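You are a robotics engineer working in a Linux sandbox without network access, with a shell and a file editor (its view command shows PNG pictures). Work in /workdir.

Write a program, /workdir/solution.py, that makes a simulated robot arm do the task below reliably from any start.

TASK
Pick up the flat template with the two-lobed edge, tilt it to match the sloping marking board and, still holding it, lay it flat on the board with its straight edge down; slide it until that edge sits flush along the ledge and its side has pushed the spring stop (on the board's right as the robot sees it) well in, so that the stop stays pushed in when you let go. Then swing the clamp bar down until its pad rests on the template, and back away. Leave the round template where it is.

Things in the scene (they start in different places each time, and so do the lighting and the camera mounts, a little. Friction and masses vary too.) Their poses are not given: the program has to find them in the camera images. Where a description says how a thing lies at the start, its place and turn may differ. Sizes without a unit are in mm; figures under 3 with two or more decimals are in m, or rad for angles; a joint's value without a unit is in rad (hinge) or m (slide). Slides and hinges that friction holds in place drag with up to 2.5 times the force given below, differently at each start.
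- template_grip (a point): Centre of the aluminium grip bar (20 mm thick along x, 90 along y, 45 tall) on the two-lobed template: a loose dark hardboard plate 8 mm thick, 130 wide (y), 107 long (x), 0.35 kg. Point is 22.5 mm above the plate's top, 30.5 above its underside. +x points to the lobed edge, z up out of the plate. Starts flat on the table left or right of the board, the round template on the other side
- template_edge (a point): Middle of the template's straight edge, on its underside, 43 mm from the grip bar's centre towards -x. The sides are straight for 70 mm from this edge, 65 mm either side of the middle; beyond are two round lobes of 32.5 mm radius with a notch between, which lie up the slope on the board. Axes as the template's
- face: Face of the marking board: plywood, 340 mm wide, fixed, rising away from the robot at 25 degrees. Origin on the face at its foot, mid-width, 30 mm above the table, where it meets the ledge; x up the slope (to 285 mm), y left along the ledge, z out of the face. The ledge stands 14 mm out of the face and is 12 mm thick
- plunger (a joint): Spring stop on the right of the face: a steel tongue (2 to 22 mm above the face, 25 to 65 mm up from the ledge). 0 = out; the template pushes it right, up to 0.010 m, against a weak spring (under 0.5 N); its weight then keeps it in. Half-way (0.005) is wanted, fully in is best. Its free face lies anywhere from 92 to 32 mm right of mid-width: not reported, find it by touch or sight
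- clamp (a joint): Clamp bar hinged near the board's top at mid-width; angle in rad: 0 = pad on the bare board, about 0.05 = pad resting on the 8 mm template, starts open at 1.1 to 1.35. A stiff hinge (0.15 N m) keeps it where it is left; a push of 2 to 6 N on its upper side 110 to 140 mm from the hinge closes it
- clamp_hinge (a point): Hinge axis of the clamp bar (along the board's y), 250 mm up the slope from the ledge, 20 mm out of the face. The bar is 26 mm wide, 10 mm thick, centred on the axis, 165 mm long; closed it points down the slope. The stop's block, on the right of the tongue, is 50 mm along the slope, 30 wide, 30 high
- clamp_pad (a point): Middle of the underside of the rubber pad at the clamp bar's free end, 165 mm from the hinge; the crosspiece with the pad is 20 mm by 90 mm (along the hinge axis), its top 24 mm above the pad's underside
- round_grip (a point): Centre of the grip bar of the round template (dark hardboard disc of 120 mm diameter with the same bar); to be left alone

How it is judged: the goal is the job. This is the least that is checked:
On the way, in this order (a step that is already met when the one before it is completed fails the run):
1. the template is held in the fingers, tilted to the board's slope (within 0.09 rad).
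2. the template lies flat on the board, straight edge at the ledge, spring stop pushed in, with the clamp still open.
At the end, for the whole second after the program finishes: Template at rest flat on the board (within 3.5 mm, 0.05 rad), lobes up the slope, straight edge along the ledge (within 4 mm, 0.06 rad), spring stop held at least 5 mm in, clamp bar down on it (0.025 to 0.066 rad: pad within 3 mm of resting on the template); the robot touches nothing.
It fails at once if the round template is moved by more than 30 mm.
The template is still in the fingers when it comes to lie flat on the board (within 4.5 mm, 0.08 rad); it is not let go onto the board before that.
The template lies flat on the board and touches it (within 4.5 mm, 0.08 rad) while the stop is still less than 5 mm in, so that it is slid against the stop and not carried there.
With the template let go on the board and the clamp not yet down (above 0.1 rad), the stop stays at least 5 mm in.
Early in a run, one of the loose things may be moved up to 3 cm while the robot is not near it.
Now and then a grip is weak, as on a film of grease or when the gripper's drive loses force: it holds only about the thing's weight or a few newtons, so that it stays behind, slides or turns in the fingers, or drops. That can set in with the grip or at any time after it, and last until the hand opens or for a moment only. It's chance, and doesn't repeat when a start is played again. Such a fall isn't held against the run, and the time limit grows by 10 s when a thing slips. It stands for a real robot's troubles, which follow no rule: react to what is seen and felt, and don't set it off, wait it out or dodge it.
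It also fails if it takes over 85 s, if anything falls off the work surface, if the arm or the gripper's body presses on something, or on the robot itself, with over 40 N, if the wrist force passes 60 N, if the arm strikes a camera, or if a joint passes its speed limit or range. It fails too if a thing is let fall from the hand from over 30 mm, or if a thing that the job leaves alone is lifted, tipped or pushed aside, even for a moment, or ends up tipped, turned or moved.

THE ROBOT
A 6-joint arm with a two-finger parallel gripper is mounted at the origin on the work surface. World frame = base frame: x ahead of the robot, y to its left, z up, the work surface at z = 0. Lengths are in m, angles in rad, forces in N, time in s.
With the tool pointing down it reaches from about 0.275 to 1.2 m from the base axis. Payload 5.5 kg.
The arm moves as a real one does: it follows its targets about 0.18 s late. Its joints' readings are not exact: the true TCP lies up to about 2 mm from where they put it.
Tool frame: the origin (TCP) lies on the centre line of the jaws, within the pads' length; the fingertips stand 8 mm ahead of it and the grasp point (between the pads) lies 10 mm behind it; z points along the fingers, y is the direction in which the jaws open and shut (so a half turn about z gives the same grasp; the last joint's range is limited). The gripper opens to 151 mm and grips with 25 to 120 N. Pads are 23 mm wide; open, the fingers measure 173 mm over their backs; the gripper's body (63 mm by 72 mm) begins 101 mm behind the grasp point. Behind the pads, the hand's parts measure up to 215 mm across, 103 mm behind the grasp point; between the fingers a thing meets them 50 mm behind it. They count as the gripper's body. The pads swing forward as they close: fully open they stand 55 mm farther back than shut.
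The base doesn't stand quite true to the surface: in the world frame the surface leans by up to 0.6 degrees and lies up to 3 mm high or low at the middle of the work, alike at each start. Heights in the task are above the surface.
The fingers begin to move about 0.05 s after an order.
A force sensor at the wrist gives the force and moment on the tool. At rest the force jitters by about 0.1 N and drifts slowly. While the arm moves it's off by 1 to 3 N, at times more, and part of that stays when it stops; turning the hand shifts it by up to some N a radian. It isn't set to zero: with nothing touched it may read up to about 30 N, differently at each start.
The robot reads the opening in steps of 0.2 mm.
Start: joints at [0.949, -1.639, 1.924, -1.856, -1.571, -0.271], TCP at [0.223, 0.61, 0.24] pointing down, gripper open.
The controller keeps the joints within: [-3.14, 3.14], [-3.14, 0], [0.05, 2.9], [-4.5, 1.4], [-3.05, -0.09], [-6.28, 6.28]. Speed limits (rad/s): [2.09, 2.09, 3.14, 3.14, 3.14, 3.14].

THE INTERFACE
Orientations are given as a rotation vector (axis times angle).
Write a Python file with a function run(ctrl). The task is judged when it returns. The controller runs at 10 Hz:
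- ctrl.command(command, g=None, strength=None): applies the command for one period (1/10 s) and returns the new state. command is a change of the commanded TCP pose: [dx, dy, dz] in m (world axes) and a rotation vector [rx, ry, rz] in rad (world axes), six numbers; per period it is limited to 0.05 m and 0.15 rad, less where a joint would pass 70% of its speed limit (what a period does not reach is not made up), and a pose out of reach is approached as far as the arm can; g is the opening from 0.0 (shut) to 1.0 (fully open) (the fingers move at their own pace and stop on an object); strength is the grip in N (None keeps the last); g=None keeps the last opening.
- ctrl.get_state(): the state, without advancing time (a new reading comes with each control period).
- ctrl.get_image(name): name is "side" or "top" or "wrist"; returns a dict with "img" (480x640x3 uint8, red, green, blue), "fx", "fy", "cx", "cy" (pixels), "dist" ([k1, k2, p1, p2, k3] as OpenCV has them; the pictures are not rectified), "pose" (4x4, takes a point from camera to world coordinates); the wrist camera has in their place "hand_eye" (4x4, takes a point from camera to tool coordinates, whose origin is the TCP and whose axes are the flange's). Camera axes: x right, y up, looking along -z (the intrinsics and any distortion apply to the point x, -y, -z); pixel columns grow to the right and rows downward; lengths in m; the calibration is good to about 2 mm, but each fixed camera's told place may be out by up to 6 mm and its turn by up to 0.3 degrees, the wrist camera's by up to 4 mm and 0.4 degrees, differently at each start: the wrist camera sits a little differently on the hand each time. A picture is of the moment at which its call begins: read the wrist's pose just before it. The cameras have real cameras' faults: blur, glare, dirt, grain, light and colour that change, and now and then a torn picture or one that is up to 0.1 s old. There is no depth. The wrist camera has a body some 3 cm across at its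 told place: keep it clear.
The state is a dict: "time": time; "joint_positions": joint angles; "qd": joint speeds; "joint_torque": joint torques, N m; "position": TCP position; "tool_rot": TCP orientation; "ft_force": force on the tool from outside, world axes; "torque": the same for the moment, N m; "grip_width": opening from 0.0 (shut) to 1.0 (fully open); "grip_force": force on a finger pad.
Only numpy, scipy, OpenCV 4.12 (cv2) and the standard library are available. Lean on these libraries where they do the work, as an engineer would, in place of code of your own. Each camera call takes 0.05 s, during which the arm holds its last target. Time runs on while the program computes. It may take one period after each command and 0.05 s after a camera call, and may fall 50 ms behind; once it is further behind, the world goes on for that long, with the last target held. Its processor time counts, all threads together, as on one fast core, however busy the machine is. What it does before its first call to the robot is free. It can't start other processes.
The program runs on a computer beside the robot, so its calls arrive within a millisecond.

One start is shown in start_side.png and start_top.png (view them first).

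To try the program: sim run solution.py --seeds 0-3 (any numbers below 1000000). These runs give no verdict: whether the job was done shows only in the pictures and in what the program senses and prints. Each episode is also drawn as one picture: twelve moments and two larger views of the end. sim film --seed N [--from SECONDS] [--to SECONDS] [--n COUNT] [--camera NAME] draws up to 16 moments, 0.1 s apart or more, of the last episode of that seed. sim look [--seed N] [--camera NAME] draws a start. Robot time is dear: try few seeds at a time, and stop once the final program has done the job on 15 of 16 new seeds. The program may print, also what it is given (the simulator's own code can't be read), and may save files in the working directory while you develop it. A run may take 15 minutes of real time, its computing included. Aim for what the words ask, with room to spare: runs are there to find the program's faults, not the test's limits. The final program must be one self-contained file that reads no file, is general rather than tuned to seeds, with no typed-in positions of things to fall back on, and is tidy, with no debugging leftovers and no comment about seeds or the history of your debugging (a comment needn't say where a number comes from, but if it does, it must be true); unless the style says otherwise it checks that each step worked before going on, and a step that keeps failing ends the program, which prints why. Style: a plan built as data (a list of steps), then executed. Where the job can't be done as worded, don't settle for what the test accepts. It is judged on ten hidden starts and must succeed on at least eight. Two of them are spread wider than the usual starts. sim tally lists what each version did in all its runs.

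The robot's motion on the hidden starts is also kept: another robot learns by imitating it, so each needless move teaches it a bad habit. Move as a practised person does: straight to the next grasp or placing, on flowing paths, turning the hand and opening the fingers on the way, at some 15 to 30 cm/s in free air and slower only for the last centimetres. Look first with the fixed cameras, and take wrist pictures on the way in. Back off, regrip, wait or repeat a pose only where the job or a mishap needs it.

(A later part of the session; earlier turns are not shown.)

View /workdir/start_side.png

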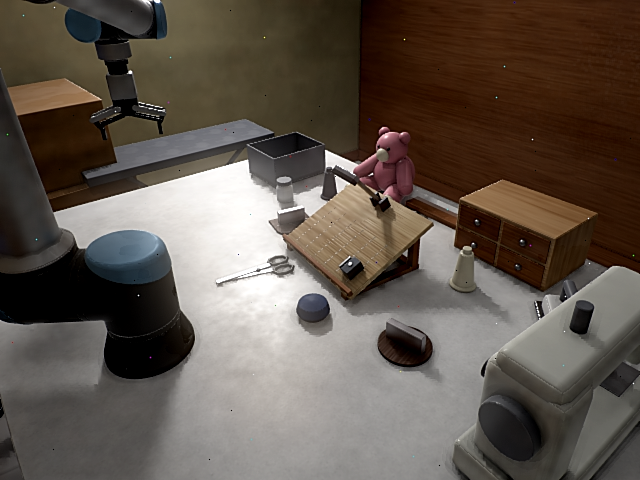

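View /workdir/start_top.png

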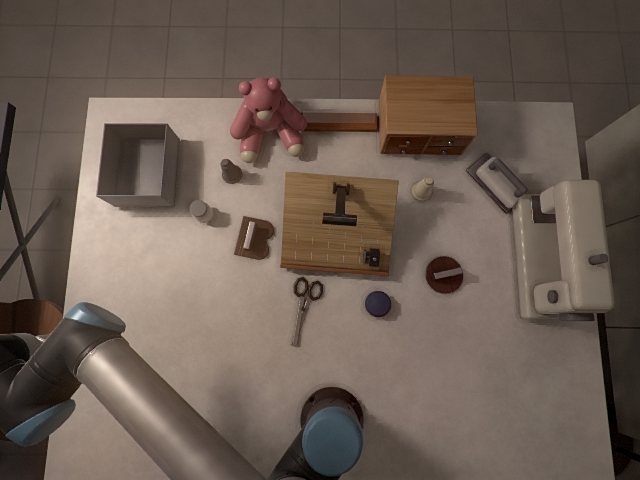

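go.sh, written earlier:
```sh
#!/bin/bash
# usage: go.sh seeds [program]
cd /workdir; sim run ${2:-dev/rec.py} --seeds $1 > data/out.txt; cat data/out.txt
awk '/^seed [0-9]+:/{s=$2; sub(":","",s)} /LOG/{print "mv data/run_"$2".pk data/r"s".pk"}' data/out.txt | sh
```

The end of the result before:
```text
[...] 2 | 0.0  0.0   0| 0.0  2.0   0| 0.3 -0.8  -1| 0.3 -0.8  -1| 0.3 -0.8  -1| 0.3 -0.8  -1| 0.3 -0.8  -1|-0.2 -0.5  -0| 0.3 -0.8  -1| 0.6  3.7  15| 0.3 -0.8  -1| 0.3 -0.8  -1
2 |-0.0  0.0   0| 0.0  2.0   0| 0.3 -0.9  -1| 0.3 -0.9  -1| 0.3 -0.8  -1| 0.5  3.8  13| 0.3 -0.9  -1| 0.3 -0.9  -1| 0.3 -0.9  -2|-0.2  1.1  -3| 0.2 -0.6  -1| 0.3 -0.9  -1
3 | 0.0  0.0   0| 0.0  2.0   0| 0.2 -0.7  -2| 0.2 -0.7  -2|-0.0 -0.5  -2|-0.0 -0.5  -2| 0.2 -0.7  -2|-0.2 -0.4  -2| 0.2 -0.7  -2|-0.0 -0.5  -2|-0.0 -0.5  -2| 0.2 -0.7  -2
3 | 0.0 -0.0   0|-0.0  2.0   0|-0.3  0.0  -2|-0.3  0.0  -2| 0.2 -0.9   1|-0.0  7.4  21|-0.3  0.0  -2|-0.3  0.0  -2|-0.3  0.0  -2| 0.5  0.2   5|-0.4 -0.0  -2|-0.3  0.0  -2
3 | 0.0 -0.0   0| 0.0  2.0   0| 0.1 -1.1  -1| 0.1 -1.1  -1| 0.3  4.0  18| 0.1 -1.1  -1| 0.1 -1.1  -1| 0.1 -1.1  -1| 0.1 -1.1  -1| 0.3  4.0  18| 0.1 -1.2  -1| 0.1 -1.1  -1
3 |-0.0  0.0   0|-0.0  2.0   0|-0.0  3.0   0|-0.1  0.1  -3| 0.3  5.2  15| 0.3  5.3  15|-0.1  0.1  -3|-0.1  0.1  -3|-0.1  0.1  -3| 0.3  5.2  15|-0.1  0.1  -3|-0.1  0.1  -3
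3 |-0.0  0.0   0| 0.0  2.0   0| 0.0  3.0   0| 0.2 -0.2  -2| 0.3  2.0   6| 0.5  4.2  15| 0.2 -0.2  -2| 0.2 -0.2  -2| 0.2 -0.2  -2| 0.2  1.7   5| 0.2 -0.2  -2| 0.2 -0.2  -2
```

```bash
cd /workdir; PYTHONPATH=dev python3 - <<'E'
from ed import *
rep('''        return np.c_[self.xy, np.where(facing, self.low, self.high)]
''','''        return np.c_[self.xy, np.where(facing, self.low, self.high)]

    def hidden(self, points, eye):
        return np.zeros(len(points), bool)


class Plate(Prism):
    """The template's plate, part of whose outline lies behind the grip bar's top."""

    def hidden(self, points, eye):
        crossing = points + (eye - points) * (53 * MM - points[:, 2:]) / (eye[2] - points[:, 2:])
        return np.all(abs(crossing[:, :2]) < (11 * MM, 46 * MM), axis=1)
''')
rep("PLATE = Prism(","PLATE = Plate(")
rep("        points = shape.silhouette(apply(inv(T), self.eye))\n","        eye = apply(inv(T), self.eye)\n        points = shape.silhouette(eye)\n")
rep("seen = self.clear[row, column] > 0","seen = (self.clear[row, column] > 0) & ~shape.hidden(points, eye)")
save()
E
python3 dev/t7.py 0 1 2 3; dev/go.sh 1,4,5,6 ; python3 dev/an.py 1 4 5 6 | grep -E "==|@|let go|held|hand"; python3 dev/t4.py 1 4 5 6
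```

View /workdir/pics/m0.png

```text
[(0, 0, 0), (0, -2, 0), (0, -3, 0), (0, -5, 0), (0, -12, 0), (0, -22, 0), (4, 0, 0), (15, -5, 0), (0, 0, 0.06), (0, -3, -0.1), (5, -10, 0.25), (-8, -15, -0.35)]
0 | 0.0 -0.0   0| 0.0  2.0   0| 0.1 -0.9  -2| 0.1 -0.9  -2| 0.1 -0.9  -2|-0.0 -1.0  -2| 0.1 -0.9  -2| 0.1 -0.9  -2| 0.1 -0.9  -2| 0.1 -0.9  -2| 0.1 -0.9  -2| 0.1 -0.9  -2
0 | 0.0  0.0   0| 0.0  2.0   0|-0.5 -0.1  -3|-0.5 -0.1  -3|-0.5 -0.0  -3|-0.5 -0.0  -3|-0.5 -0.1  -3|-0.5 -0.0  -3|-0.5 -0.1  -3|-0.4  0.3  -3|-0.5 -0.1  -3|-0.5 -0.0  -3
0 | 0.0 -0.0   0| 0.0  2.0   0| 0.2 -3.1   1| 0.2 -3.2   1| 0.2  2.8  25| 0.2  2.7  25| 0.2 -3.2   1| 0.2 -3.2   1| 0.2 -3.2   1| 0.2  2.8  25| 0.2 -3.3   1| 0.2 -3.2   1
0 | 0.0  0.0   0|-0.1 -1.0  -1|-0.1 -1.0  -1|-0.1 -1.0  -1| 0.2  3.5  18| 0.2  3.5  18|-0.1 -1.0  -1|-0.1 -1.0  -1|-0.1 -1.0  -1| 0.2  3.5  18|-0.4 -0.9  -1|-0.1 -1.0  -1
0 | 0.0  0.0   0| 0.0  2.0   0|-0.0 -1.0  -2|-0.0 -1.0  -2| 0.1  0.1   1|-0.0 -1.0  -2|-0.0 -1.0  -2| 0.0 -0.9  -1|-0.0 -1.0  -2| 0.1  1.5   6|-0.6 -0.7  -1|-0.0 -1.0  -2
1 |-0.0  0.0   0| 0.0  2.0   0| 0.1 -0.3  -1| 0.1 -0.3  -1| 0.1 -0.3  -1| 0.1 -0.3  -1| 0.1 -0.3  -1|-0.0 -0.7  -2| 0.1 -0.3  -1| 0.1 -0.3  -1|-0.0 -0.6  -3| 0.1 -0.3  -1
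1 | 0.0  0.0   0| 0.0  2.0   0| 0.0  3.0   0| 0.0 -0.2  -1| 0.0 -0.2  -1| 0.1  0.9   1| 0.0 -0.2  -1| 0.0 -0.1  -1| 0.0 -0.2  -1| 0.0 -0.1  -1|-0.4 -3.4 -12| 0.0 -0.1  -1
1 |-0.0 -0.0   0|-0.0  2.0   0|-0.1 -0.3   0|-0.1 -0.3   0|-0.1 -0.3   0|-0.1 -0.3   0|-0.1 -0.3   0|-0.1 -0.3   0|-0.1 -0.3   0| 0.0  0.6   3|-0.1 -0.3   0|-0.1 -0.3   0
1 | 0.0  0.0   0| 0.0  2.0   0| 0.1 -0.7  -1| 0.1 -0.7  -1| 0.1 -0.7  -1| 0.2 -0.5   0| 0.1 -0.7  -1| 0.1 -0.7  -1| 0.1 -0.7  -1| 0.1 -0.7  -1| 0.1 -1.3  -4| 0.1 -0.7  -1
1 | 0.0  0.0   0|-0.0  2.0   0|-0.0  3.0   0|-0.0  0.6   1|-0.0  0.7   1| 0.0  1.5   3|-0.0  0.6   0|-0.0  0.6   0|-0.0  0.5   0|-0.0  0.8   1|-0.2  2.2   5|-0.0  0.5   0
2 | 0.0  0.0   0|-0.0  2.0   0| 0.1 -0.2  -1| 0.1 -0.2  -1| 0.1 -0.2  -1| 0.2  0.5   1| 0.1 -0.2  -1|-0.0 -0.2  -1| 0.1 -0.3  -1| 0.1 -0.2  -1| 0.1 -0.4  -1| 0.1 -0.2  -1
2 |-0.0  0.0   0|-0.0  2.0   0|-0.0 -0.1  -2|-0.0 -0.1  -2|-0.0 -0.1  -2| 0.0  0.1  -1|-0.0 -0.1  -2| 0.0 -0.2  -2|-0.0 -0.1  -2|-0.0 -0.1  -2|-0.0 -0.2  -2|-0.0 -0.1  -2
2 | 0.0  0.0   0| 0.0  2.0   0| 0.5 -1.8  -0| 0.5 -1.8  -0| 0.5 -1.8  -0| 0.5 -1.8  -0| 0.4 -1.8  -0| 0.4 -1.8  -0| 0.5 -1.8  -0| 0.4 -1.8  -0| 0.5 -1.8  -0| 0.5 -1.8  -0
2 | 0.0  0.0   0| 0.0  2.0   0| 0.3 -0.8  -1| 0.3 -0.8  -1| 0.3 -0.8  -1| 0.3 -0.8  -1| 0.3 -0.8  -1|-0.2 -0.5  -0| 0.3 -0.8  -1| 0.3 -0.8  -1| 0.3 -0.8  -2| 0.3 -0.8  -1
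2 |-0.0  0.0   0| 0.0  2.0   0| 0.3 -0.9  -1| 0.3 -0.9  -1| 0.3 -0.9  -1| 0.3 -0.9  -1| 0.3 -0.9  -1| 0.3 -0.9  -1| 0.3 -0.9  -2| 0.3 -0.9  -1| 0.1 -0.6  -1| 0.3 -0.9  -1
3 | 0.0  0.0   0| 0.0  2.0   0| 0.2 -0.7  -2| 0.2 -0.7  -2| 0.2 -0.7  -2| 0.3  0.4   2| 0.2 -0.7  -2|-0.2 -0.4  -2| 0.2 -0.7  -2| 0.2 -0.7  -2|-0.0 -0.5  -2| 0.2 -0.7  -2
3 | 0.0 -0.0   0|-0.0  2.0   0|-0.3  0.0  -2|-0.3  0.0  -2|-0.2  1.8   3| 0.3 -0.2   3|-0.3  0.0  -2|-0.3  0.0  -2|-0.3  0.0  -2|-0.2  0.7  -0|-0.4  0.0  -2|-0.3  0.0  -2
3 | 0.0 -0.0   0| 0.0  2.0   0| 0.1 -1.1  -1| 0.1 -1.1  -1| 0.6  0.3   3| 0.7  0.5   3| 0.1 -1.1  -1| 0.1 -1.1  -1| 0.1 -1.1  -1| 0.5  0.2   2| 0.1 -1.2  -1| 0.1 -1.1  -1
3 |-0.0  0.0   0|-0.0  2.0   0|-0.0  3.0   0|-0.1  0.1  -3| 0.0  3.4   7| 0.1  4.0  10|-0.1  0.1  -3|-0.0  0.1  -3|-0.1  0.1  -3| 0.1  3.9  10|-0.1  0.1  -3|-0.1  0.1  -3
3 |-0.0  0.0   0| 0.0  2.0   0| 0.0  3.0   0| 0.2 -0.2  -2| 0.2 -0.1  -2| 0.2 -0.2  -2| 0.2 -0.2  -2| 0.2 -0.2  -2| 0.2 -0.2  -2| 0.2 -0.2  -2| 0.2 -0.2  -2| 0.2 -0.2  -2
seed 1: ran (18.2 s, 0.4 s of it while the program computed)
  peaks (forces smoothed over 0.04 s; joint_speed as a share of its limit): {'wrist_N': 18.8, 'joint_speed': 0.64}
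  printed:
    Done: the template is seated and clamped.
    LOG 226511_14529
seed 4: ran (25.61 s, 0.41 s of it while the program computed)
  peaks (forces smoothed over 0.04 s; joint_speed as a share of its limit): {'wrist_N': 14.09, 'joint_speed': 0.58}
  printed:
    Done: the template is seated and clamped.
    LOG 226520_14533
seed 5: ran (19.61 s, 0.41 s of it while the program computed)
  peaks (forces smoothed over 0.04 s; joint_speed as a share of its limit): {'wrist_N': 31.85, 'joint_speed': 0.58}
  printed:
    Done: the template is seated and clamped.
    LOG 226512_14531
seed 6: ran (19.8 s, 0.4 s of it while the program computed)
  peaks (forces smoothed over 0.04 s; joint_speed as a share of its limit): {'wrist_N': 15.37, 'joint_speed': 0.64}
  printed:
    Done: the template is seated and clamped.
    LOG 226513_14532
seed 1 drawn, picture: /workdir/pics/film_23_1.png
seed 4 drawn, picture: /workdir/pics/film_23_4.png
seed 5 drawn, picture: /workdir/pics/film_23_5.png
seed 6 drawn, picture: /workdir/pics/film_23_6.png
4 run
== seed 1 survey 0.0, reach 3.9, grip 4.2, carry 7.2, lay flat 8.8, slide to ledge 9.8, push stop 11.3, let go 11.5, close clamp 15.8, back away 16.9,
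    4.7 carry       wrist find_template_in_hand  0.95 [ 2.2 -0.3  1.4] [ 0.   0.  -2.6] (0 ms)
    6.1 carry       wrist find_template_in_hand  0.93 [ 2.2 -0.3  1.4] [ 0.  -0.  -2.6] (0 ms)
    6.5 carry       wrist find_template_in_hand  0.92 [ 2.2 -0.3  1.4] [ 0.   0.  -2.6] (0 ms)
    6.9 carry       wrist find_template_in_hand  0.89 [ 2.2 -0.3  1.4] [-0.   0.  -2.6] (0 ms)
    8.8 lay flat    wrist find_template_in_hand  0.88 [ 2.2 -0.3  1.4] [-0.  -0.  -2.6] (0 ms)
   11.5 let go      wrist find_template_on_board 0.73 [ 42.9 -13.9   3.1] [ 0.  -0.1 -3.2] (17 ms)
   11.5 let go      wrist find_block             0.81 [ -0.4 -87.5   3.1] [0. 0. 0.] (0 ms)
  held [ 2.2 -0.3  1.4] [ 0.   0.  -2.6]
  @ lay flat [ 8.8 19.   1.5] Fmax [ 3.5  0.8 14.5]
  @ slide to ledge [-0.7 18.8  2.2] Fmax [11.2  1.7  1.9]
  @ push stop [-0.5 -0.3  1.7] Fmax [3.  2.8 4.2]
  @ close clamp [122.8  -0.   44.7] Fmax [ 2.5  1.6 23.2]
== seed 4 survey 0.0, reach 3.3, grip 3.6, carry 7.3, lay flat 15.9, slide to ledge 16.6, push stop 18.4, let go 18.6, close clamp 23.2, back away 24.3,
    4.1 carry       wrist find_template_in_hand  0.58 [ 2.5 -1.   9.2] [ 0.   0.  -4.6] (59 ms)
    5.8 carry       wrist find_template_in_hand  0.57 [ 2.5 -1.   9.2] [ 0.  -0.  -4.6] (55 ms)
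    6.2 carry       wrist find_template_in_hand  0.70 [ 2.5  1.2 -9.4] [70.7 -0.2 -4.6] (57 ms)
    6.8 carry       wrist find_template_in_hand  0.68 [  2.5   2.  -15.8] [94.6 -0.2 -4.6] (55 ms)
   15.9 lay flat    wrist find_template_in_hand  0.67 [  2.5   2.  -15.8] [94.6 -0.2 -4.6] (59 ms)
   18.6 let go      wrist find_template_on_board 0.89 [41.4 -7.7 -4.1] [-0.   0.  -1.7] (11 ms)
   18.6 let go      wrist find_block             0.84 [ -2.  -83.3  -4.1] [0. 0. 0.] (4 ms)
  held [ 2.5 -1.   9.2] [ 0.   0.  -4.6]
  @ lay flat [  8.6  19.  -13.3] Fmax [1.4 1.4 4.9]
  @ slide to ledge [  1.3  19.  -12.8] Fmax [8.5 1.6 1.2]
  @ push stop [  1.4  -2.7 -13.4] Fmax [2.8 4.6 2.7]
  @ close clamp [122.6   0.   43.5] Fmax [ 1.9  1.5 15.1]
== seed 5 survey 0.0, reach 5.1, grip 5.4, carry 8.6, lay flat 9.9, slide to ledge 10.9, push stop 12.6, let go 12.8, close clamp 17.2, back away 18.3,
    5.9 carry       wrist find_template_in_hand  0.88 [-1.5  0.3 -3.5] [ 0.   0.  -7.9] (0 ms)
    7.6 carry       wrist find_template_in_hand  0.92 [-1.5  0.3 -3.5] [ 0.   0.  -7.9] (3 ms)
    8.0 carry       wrist find_template_in_hand  0.88 [-1.5  0.3 -3.5] [ 0.   0.  -7.9] (3 ms)
    8.3 carry       wrist find_template_in_hand  0.86 [-1.5  0.3 -3.5] [ 0.   0.  -7.9] (0 ms)
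    9.9 lay flat    wrist find_template_in_hand  0.88 [-1.5  0.3 -3.5] [ 0.   0.  -7.9] (4 ms)
   12.8 let go      wrist find_template_on_board 0.78 [ 41.4 -11.3  -0.6] [ 0.  -0.1  1.7] (15 ms)
   12.8 let go      wrist find_block             0.92 [ -1.3 -84.6  -0.6] [0. 0. 0.] (3 ms)
  held [-1.5  0.3 -3.5] [-0.  -0.  -7.9]
  @ lay flat [ 8.6 19.   2.8] Fmax [12.5  1.3 34.5]
  @ slide to ledge [-1.7 18.9  3.4] Fmax [10.   1.1  2.3]
  @ push stop [-1.4 -1.7  2.9] Fmax [2.5 3.9 4. ]
  @ close clamp [122.6   0.   43.6] Fmax [ 2.   0.8 19.7]
== seed 6 survey 0.0, reach 4.9, grip 5.2, carry 8.9, lay flat 10.2, slide to ledge 11.1, push stop 12.7, let go 12.9, close clamp 17.4, back away 18.4,
    5.7 carry       wrist find_template_in_hand  0.85 [-1.6 -0.3  1.5] [ 0.   0.  -1.4] (0 ms)
    7.9 carry       wrist find_template_in_hand  0.69 [-1.6 -0.3  1.5] [-0.   0.  -1.4] (7 ms)
    8.2 carry       wrist find_template_in_hand  0.75 [-1.6 -1.   3.8] [-66.5   0.   -1.4] (7 ms)
    8.7 carry       wrist find_template_in_hand  0.47 [-1.6 -1.   3.8] [-66.5   0.   -1.4] (61 ms)
   10.2 lay flat    wrist find_template_in_hand  0.61 [-1.6 -1.   3.8] [-66.5   0.   -1.4] (3 ms)
   12.9 let go      wrist find_template_on_board 0.46 [41.4 -1.8 10.2] [  0.1  -0.  -14.8] (15 ms)
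   12.9 let go      wrist find_block             0.76 [ -0.1 -74.2  10.2] [0. 0. 0.] (4 ms)
  held [-1.6 -0.3  1.5] [ 0.   0.  -1.4]
  @ lay flat [ 8.5 19.1  8.6] Fmax [1.4 0.7 4.8]
  @ slide to ledge [-0.2 18.9  9. ] Fmax [9.4 1.5 2.4]
  @ push stop [-0.1 -0.8  8.7] Fmax [3.1 2.6 4.5]
  @ close clamp [122.5   0.   43. ] Fmax [ 1.9  1.1 18.6]
```

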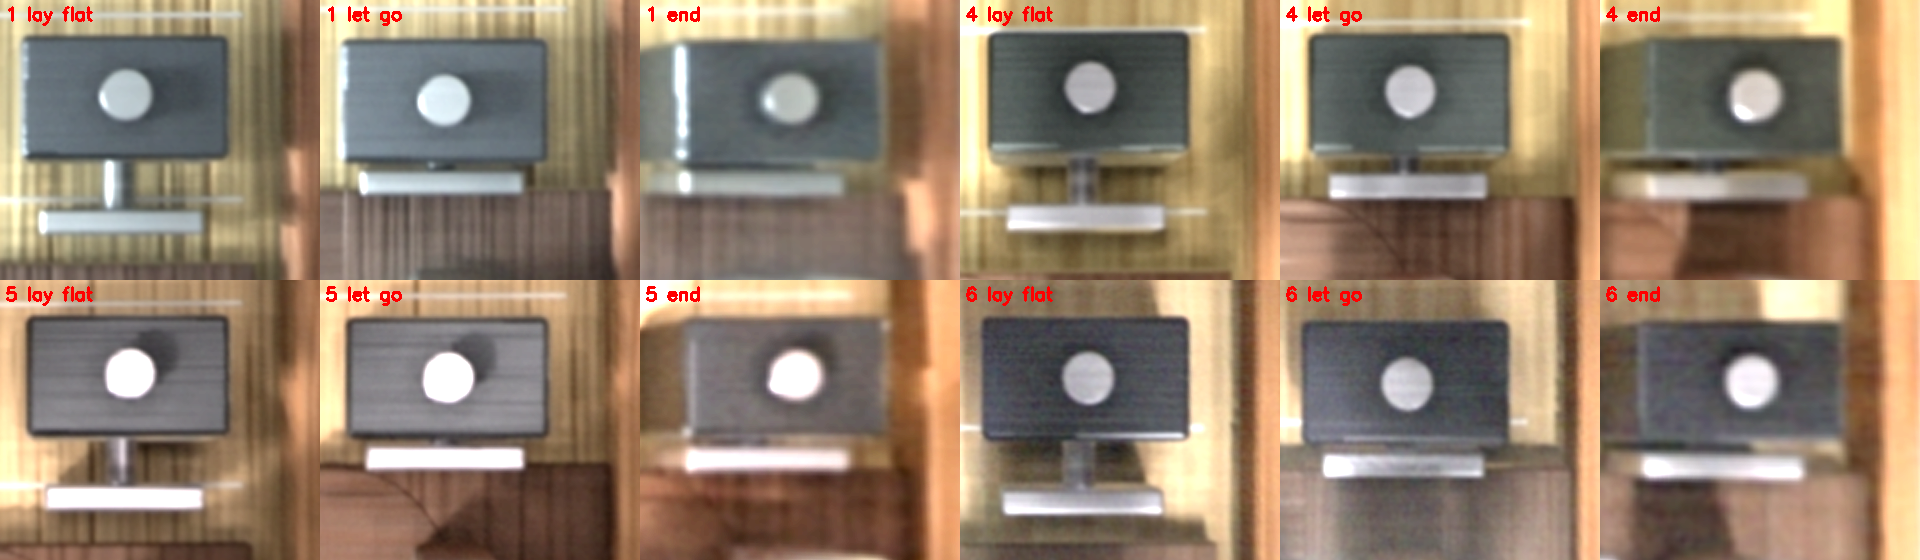

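```bash
cd /workdir; python3 dev/an.py 4 6 | grep -E "reach"; python3 dev/show.py 4 2 3 4 5 6 7 8 9 10; cp pics/m0.png pics/m1.png;  python3 dev/show.py 6 4 6 7 8 9 10
```

View /workdir/pics/m1.png

View /workdir/pics/m0.png

```text
== seed 4 survey 0.0, reach 3.3, grip 3.6, carry 7.3, lay flat 15.9, slide to ledge 16.6, push stop 18.4, let go 18.6, close clamp 23.2, back away 24.3,
    2.2 reach       wrist find_template          0.87 [473.1 274.2  -5.4] [    0.      0.  -1843.3] (11 ms)
    2.5 reach       wrist find_template          0.85 [470.9 273.7  -1.5] [    0.     0. -1846.] (10 ms)
    2.7 reach       wrist find_template          0.88 [470.8 273.9  -2.2] [    0.     0. -1845.] (11 ms)
== seed 6 survey 0.0, reach 4.9, grip 5.2, carry 8.9, lay flat 10.2, slide to ledge 11.1, push stop 12.7, let go 12.9, close clamp 17.4, back away 18.4,
    3.8 reach       wrist find_template          0.98 [ 551.9 -215.6    1.7] [    0.      0.  -2187.1] (11 ms)
    4.1 reach       wrist find_template          0.94 [ 551.1 -216.1    0.3] [    0.      0.  -2183.4] (11 ms)
    4.2 reach       wrist find_template          0.94 [ 550.7 -215.9    1. ] [    0.      0.  -2185.2] (11 ms)
```

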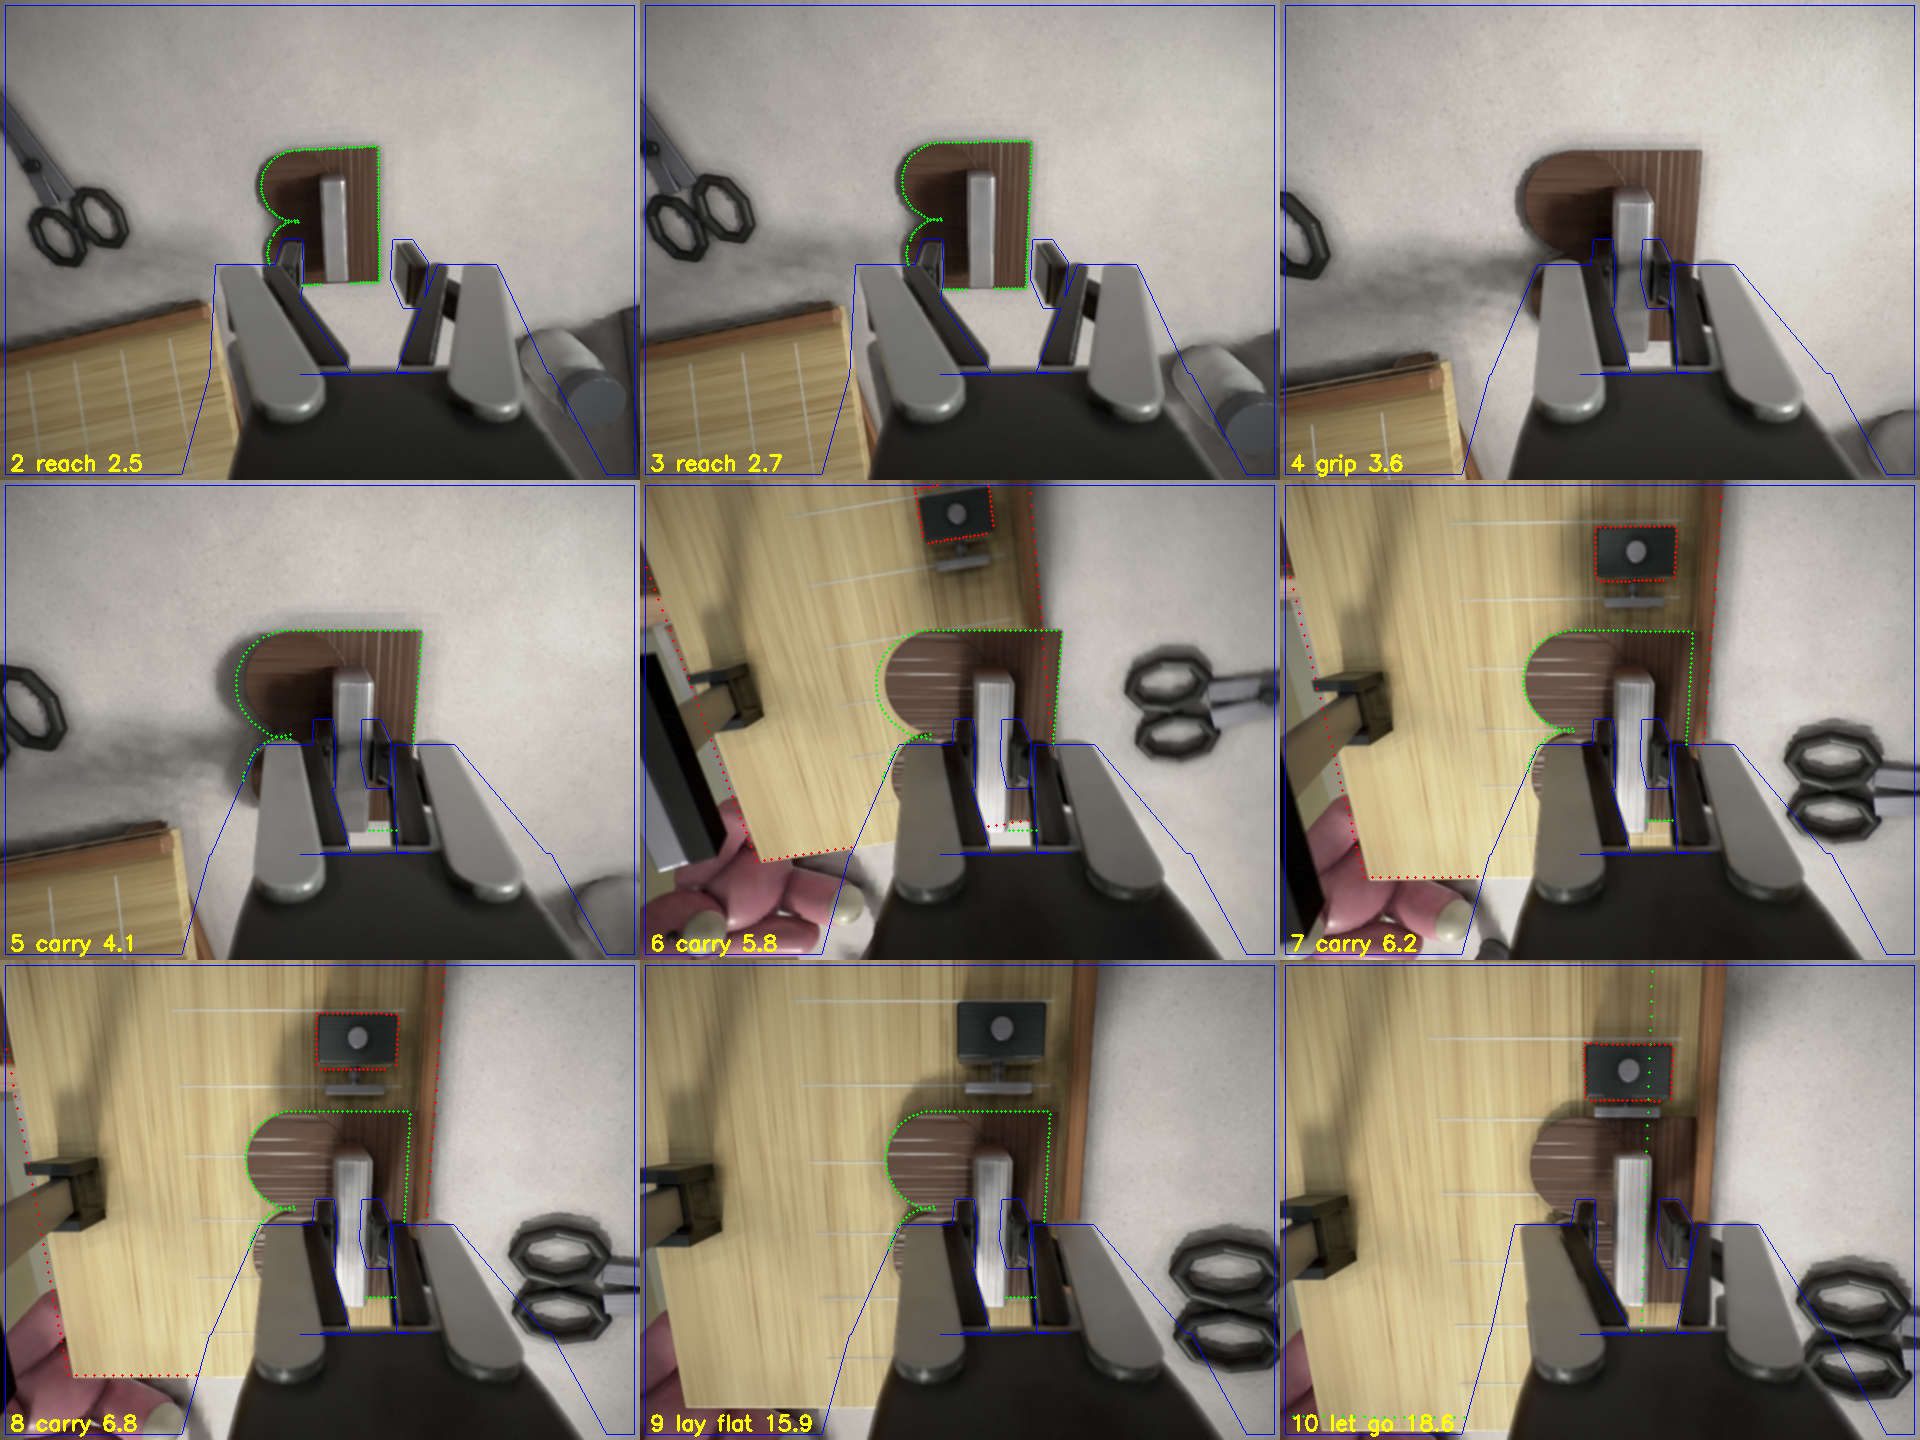

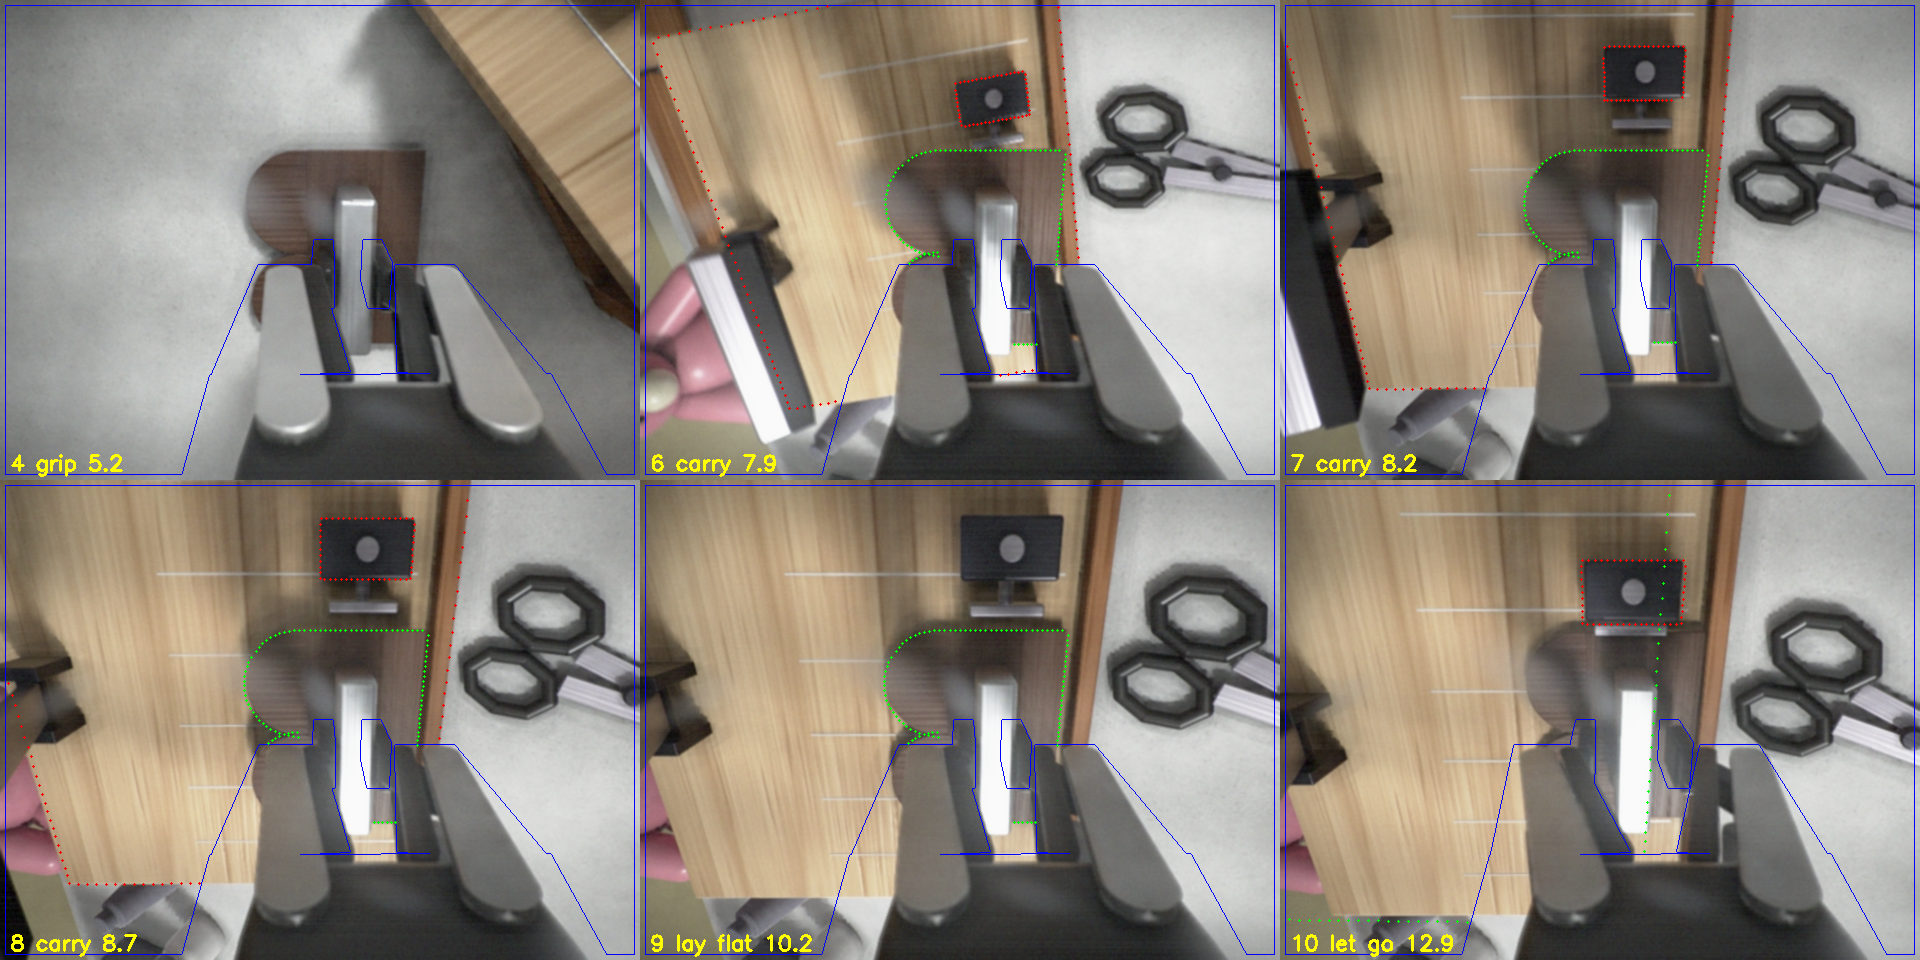

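```bash
cd /workdir; cat > dev/t8.py <<'E'
import sys; sys.path.insert(0,'dev')
from show import *
np.set_printoptions(precision=2,suppress=True,linewidth=250)
NE=Prism([(-7,-45),(7,-45)],53,53,1,False); FE=Prism([(7,45),(-7,45)],53,53,1,False)
cols=np.float32([(.6,-1,-.6),(2,-4,2),(2,-4,1.5),(2,-4,1.7),(3,-4.5,1.1),(3,-4,.7),(2.5,-3,.2),(3,-5,1.7)])
bc=np.float32([(-1.5,.5,1.5),(-2,0,2),(-1,.5,1.5),(.3,.4,.3)])
acc={}
for sd in range(7):
    L=pickle.load(open(f'data/r{sd}.pk','rb'))
    fr=[(s[3],mk(s)) for s in L['shots'] if s[3] in('grip','carry','lay flat')]
    ms=[]
    for n,v in fr:
        m=best_of(v.fit(PLATE,c,lambda *p:v.tool@inv(GRASP)@level(*p),(x,0,0,0),(5,3,2)) for c in cols[1:4] for x in(-.003,0,.003)); T=GRASP@inv(v.tool)@m.pose
        ms.append([T[0,3],T[1,3],yaw_of(T),T[2,3]])
    tr=np.median(ms,0); held=inv(GRASP)@level(*tr); print(sd,tr*1e3,'dev',(abs(ms-tr)*1e3).max(0))
    for k,(n,v) in enumerate(fr):
        sc=[v.score(PLATE,v.tool@held,c) for c in cols]
        er=[]
        for c in cols:
            m=v.fit(PLATE,c,lambda *p:v.tool@held@level(*p),np.zeros(4),(9,5,3)); er.append(norm((inv(v.tool@held)@m.pose)[:3,3])*1e3)
        acc.setdefault('table' if k<2 else 'board',[]).append([sc,er])
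        o=''
        for sh in (NE,FE):
          for c in bc:
            p,px,nn=v.outline(sh,v.tool@held); off,st=v.edges(px,nn,c,6); o+=' %4.1f/%.2f'%(np.median(off),np.median(st))
          o+=' |'
        print('   %-8s'%n,o)
for k,a in acc.items(): a=np.array(a); print(k,'mean',a[:,0].mean(0),'min',a[:,0].min(0),'\n   err mean',a[:,1].mean(0),'max',a[:,1].max(0))
E
python3 dev/t8.py
```

```text
0 [-1.5  -0.26  0.65 -0.38] dev [0.58 0.45 9.55 2.96]
   grip       0.6/0.17  0.3/0.09  0.6/0.27  0.7/0.21 | -5.2/0.05 -5.3/0.02 -5.2/0.07 -5.1/0.06 |
   carry     -0.4/0.15 -0.0/0.08 -0.3/0.23 -0.5/0.18 | -5.5/0.04 -5.4/0.02 -5.5/0.07 -5.5/0.06 |
   carry      0.9/0.21  0.9/0.16  0.9/0.28 -0.3/0.19 | -1.8/0.05 -1.8/0.07 -1.8/0.05 -1.9/0.01 |
   carry      1.6/0.21  2.2/0.15  1.2/0.30  0.9/0.22 | -2.0/0.12 -2.0/0.15 -2.0/0.13 -2.1/0.03 |
   carry      3.0/0.18  5.0/0.15  1.3/0.22 -0.2/0.17 | -2.0/0.11 -2.0/0.13 -2.0/0.11 -2.1/0.03 |
   lay flat   0.0/0.16  2.9/0.12 -0.4/0.24 -0.5/0.18 | -1.9/0.12 -1.9/0.15 -1.9/0.13 -2.0/0.04 |
1 [ 2.22 -0.21 -2.09  1.19] dev [0.09 0.27 2.7  0.44]
   grip      -2.0/0.18  4.8/0.08 -2.1/0.32 -2.1/0.30 | -6.0/0.02 -1.9/0.03 -5.9/0.04 -5.8/0.04 |
   carry     -1.9/0.20 -0.5/0.07 -2.0/0.35 -2.1/0.32 | -6.0/0.01 -2.1/0.02 -6.0/0.03 -6.0/0.03 |
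   carry      2.9/0.24  3.7/0.17  2.0/0.34 -0.4/0.26 | -6.0/0.00 -0.1/0.00 -6.0/0.01 -6.0/0.01 |
   carry      2.7/0.22  3.9/0.16  2.3/0.33  2.0/0.27 | -3.7/0.23 -3.0/0.37 -4.4/0.19  5.2/0.07 |
   carry      2.4/0.21  4.3/0.15  2.3/0.32  2.2/0.26 | -3.4/0.23 -2.9/0.37 -4.3/0.19 -5.4/0.06 |
   lay flat   2.2/0.28  2.3/0.19  2.1/0.40  2.0/0.27 | -3.4/0.22 -3.0/0.36 -4.3/0.18 -5.5/0.06 |
2 [-1.69  0.27 -5.43 -3.67] dev [0.11 0.25 4.18 0.71]
   grip       2.1/0.10  2.2/0.02  1.5/0.17 -0.1/0.16 | -2.2/0.20 -2.4/0.06 -2.1/0.37 -2.1/0.34 |
   carry      1.8/0.09  2.4/0.03 -0.8/0.17 -0.9/0.18 | -1.0/0.73 -0.7/0.41 -1.2/1.08 -1.4/0.82 |
   carry      2.0/0.18  2.0/0.12  1.9/0.26 -0.7/0.18 | -1.8/0.27 -1.7/0.30 -1.8/0.29 -1.9/0.10 |
   carry      2.0/0.19  2.1/0.13  1.0/0.27  0.8/0.18 | -2.1/0.24 -2.0/0.29 -2.2/0.23 -2.5/0.05 |
   carry      2.0/0.19  2.2/0.13  1.9/0.26  1.6/0.19 | -2.1/0.25 -2.0/0.31 -2.1/0.26 -2.3/0.08 |
   lay flat   2.0/0.20  2.2/0.14  1.7/0.27  1.5/0.17 | -2.1/0.27 -2.0/0.31 -2.2/0.27 -2.4/0.08 |
3 [-0.23 -0.05 -0.96 -0.83] dev [0.28 0.23 5.45 0.88]
   grip      -2.8/0.18  1.2/0.09 -2.9/0.30 -3.0/0.26 | -5.5/0.07 -4.5/0.03 -5.5/0.11 -5.6/0.09 |
   carry     -2.8/0.18  1.7/0.10 -2.9/0.31 -3.0/0.26 | -5.7/0.05 -2.9/0.03 -5.8/0.08 -5.8/0.07 |
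   carry      1.8/0.24  2.0/0.20  2.0/0.29  0.5/0.17 | -2.9/0.27 -2.9/0.31 -2.9/0.27  3.8/0.10 |
   carry      2.6/0.25  2.9/0.21  1.8/0.31  1.6/0.19 | -2.8/0.31 -2.7/0.34 -2.8/0.34 -2.8/0.13 |
   carry      3.3/0.21  5.1/0.21  2.5/0.27  1.8/0.15 | -2.8/0.31 -2.6/0.34 -2.8/0.32 -3.0/0.12 |
   lay flat   2.6/0.21  2.7/0.18  2.2/0.27  2.2/0.16 | -2.3/0.30 -2.3/0.32 -2.4/0.33 -2.6/0.14 |
4 [-0.63  0.11 -0.98 -2.38] dev [0.59 1.4  8.98 7.09]
   grip      -2.3/0.14  3.2/0.08 -2.4/0.25 -2.4/0.23 | -5.9/0.03 -2.1/0.02 -6.0/0.06 -6.0/0.05 |
   carry     -2.1/0.13  2.2/0.07 -2.3/0.24 -2.3/0.22 | -6.0/0.03 -1.8/0.02 -6.0/0.04 -6.0/0.03 |
   carry     -2.1/0.22  5.3/0.21 -2.2/0.37 -2.4/0.32 | -2.9/0.07 -2.5/0.04 -2.9/0.11 -2.9/0.09 |
   carry      2.5/0.24  3.8/0.22  0.2/0.31 -2.4/0.25 | -3.1/0.25 -3.2/0.24 -3.1/0.30 -3.1/0.15 |
   carry      0.1/0.19  4.9/0.17 -0.1/0.28 -0.2/0.25 | -5.9/0.15 -5.9/0.19 -5.9/0.14 -6.0/0.04 |
   lay flat   4.4/0.24  4.5/0.18  4.2/0.32 -0.0/0.21 | -5.9/0.17 -5.9/0.21 -5.9/0.17 -6.0/0.05 |
5 [-1.65  0.27 -8.4  -3.44] dev [0.18 0.24 2.62 0.7 ]
   grip       5.4/0.34  5.5/0.30  5.3/0.42  5.0/0.24 | -3.8/0.07 -2.4/0.05 -4.1/0.10 -4.3/0.08 |
   carry      5.2/0.28  5.4/0.24  5.1/0.35  4.9/0.21 | -3.6/0.07 -2.2/0.05 -3.9/0.10 -4.1/0.07 |
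   carry      5.1/0.31  5.3/0.25 -2.3/0.37 -2.6/0.30 |  0.6/0.21 -0.1/0.27  0.8/0.21  1.1/0.07 |
   carry      2.2/0.27  5.0/0.28 -2.3/0.38 -2.6/0.33 | -3.4/0.18 -3.1/0.32  3.9/0.20  4.0/0.08 |
   carry      5.0/0.31  5.2/0.28 -2.3/0.36 -2.6/0.33 | -3.0/0.19 -2.7/0.32 -4.0/0.12  6.0/0.03 |
   lay flat   2.3/0.24  5.1/0.26 -2.5/0.38 -2.8/0.35 | -2.8/0.18 -2.6/0.32 -2.6/0.12  6.0/0.04 |
6 [-1.95 -0.65  0.2   2.09] dev [1.74 0.93 6.14 8.96]
   grip       1.6/0.19 -0.1/0.05  1.5/0.37  1.5/0.35 |  4.9/0.00  1.6/0.02  0.5/0.00  0.5/0.00 |
   carry      1.9/0.20  3.0/0.05  1.7/0.37  1.6/0.35 | -2.7/0.02 -2.4/0.02 -5.2/0.02 -5.2/0.01 |
   carry      2.1/0.18  1.6/0.15  1.8/0.25  2.0/0.16 | -3.6/0.20 -3.2/0.19 -3.9/0.22 -4.3/0.11 |
   carry      1.9/0.18  2.7/0.13  1.7/0.25 -0.1/0.19 | -3.6/0.29 -3.2/0.24 -3.8/0.38 -4.0/0.22 |
   carry      1.8/0.16  3.4/0.12  1.9/0.21 -2.7/0.17 | -3.5/0.24 -3.3/0.21 -3.6/0.30 -3.8/0.15 |
   lay flat   1.4/0.16  1.1/0.13 -3.1/0.25 -3.8/0.24 | -3.6/0.28 -3.4/0.26 -3.8/0.34 -4.0/0.17 |
table mean [0.88 0.79 0.87 0.87 0.88 0.87 0.87 0.88] min [0.76 0.61 0.76 0.73 0.77 0.77 0.76 0.77] 
   err mean [0.65 0.68 0.62 0.61 0.58 0.63 0.67 0.55] max [1.72 1.78 1.79 1.79 1.27 1.51 1.56 1.3 ]
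board mean [0.75 0.76 0.81 0.81 0.79 0.77 0.75 0.8 ] min [0.39 0.36 0.42 0.42 0.4  0.4  0.39 0.42] 
   err mean [2.93 1.38 1.49 1.39 1.97 1.92 2.15 1.93] max [13.    7.17  9.84  9.18 12.4  12.55 12.61 12.41]
```

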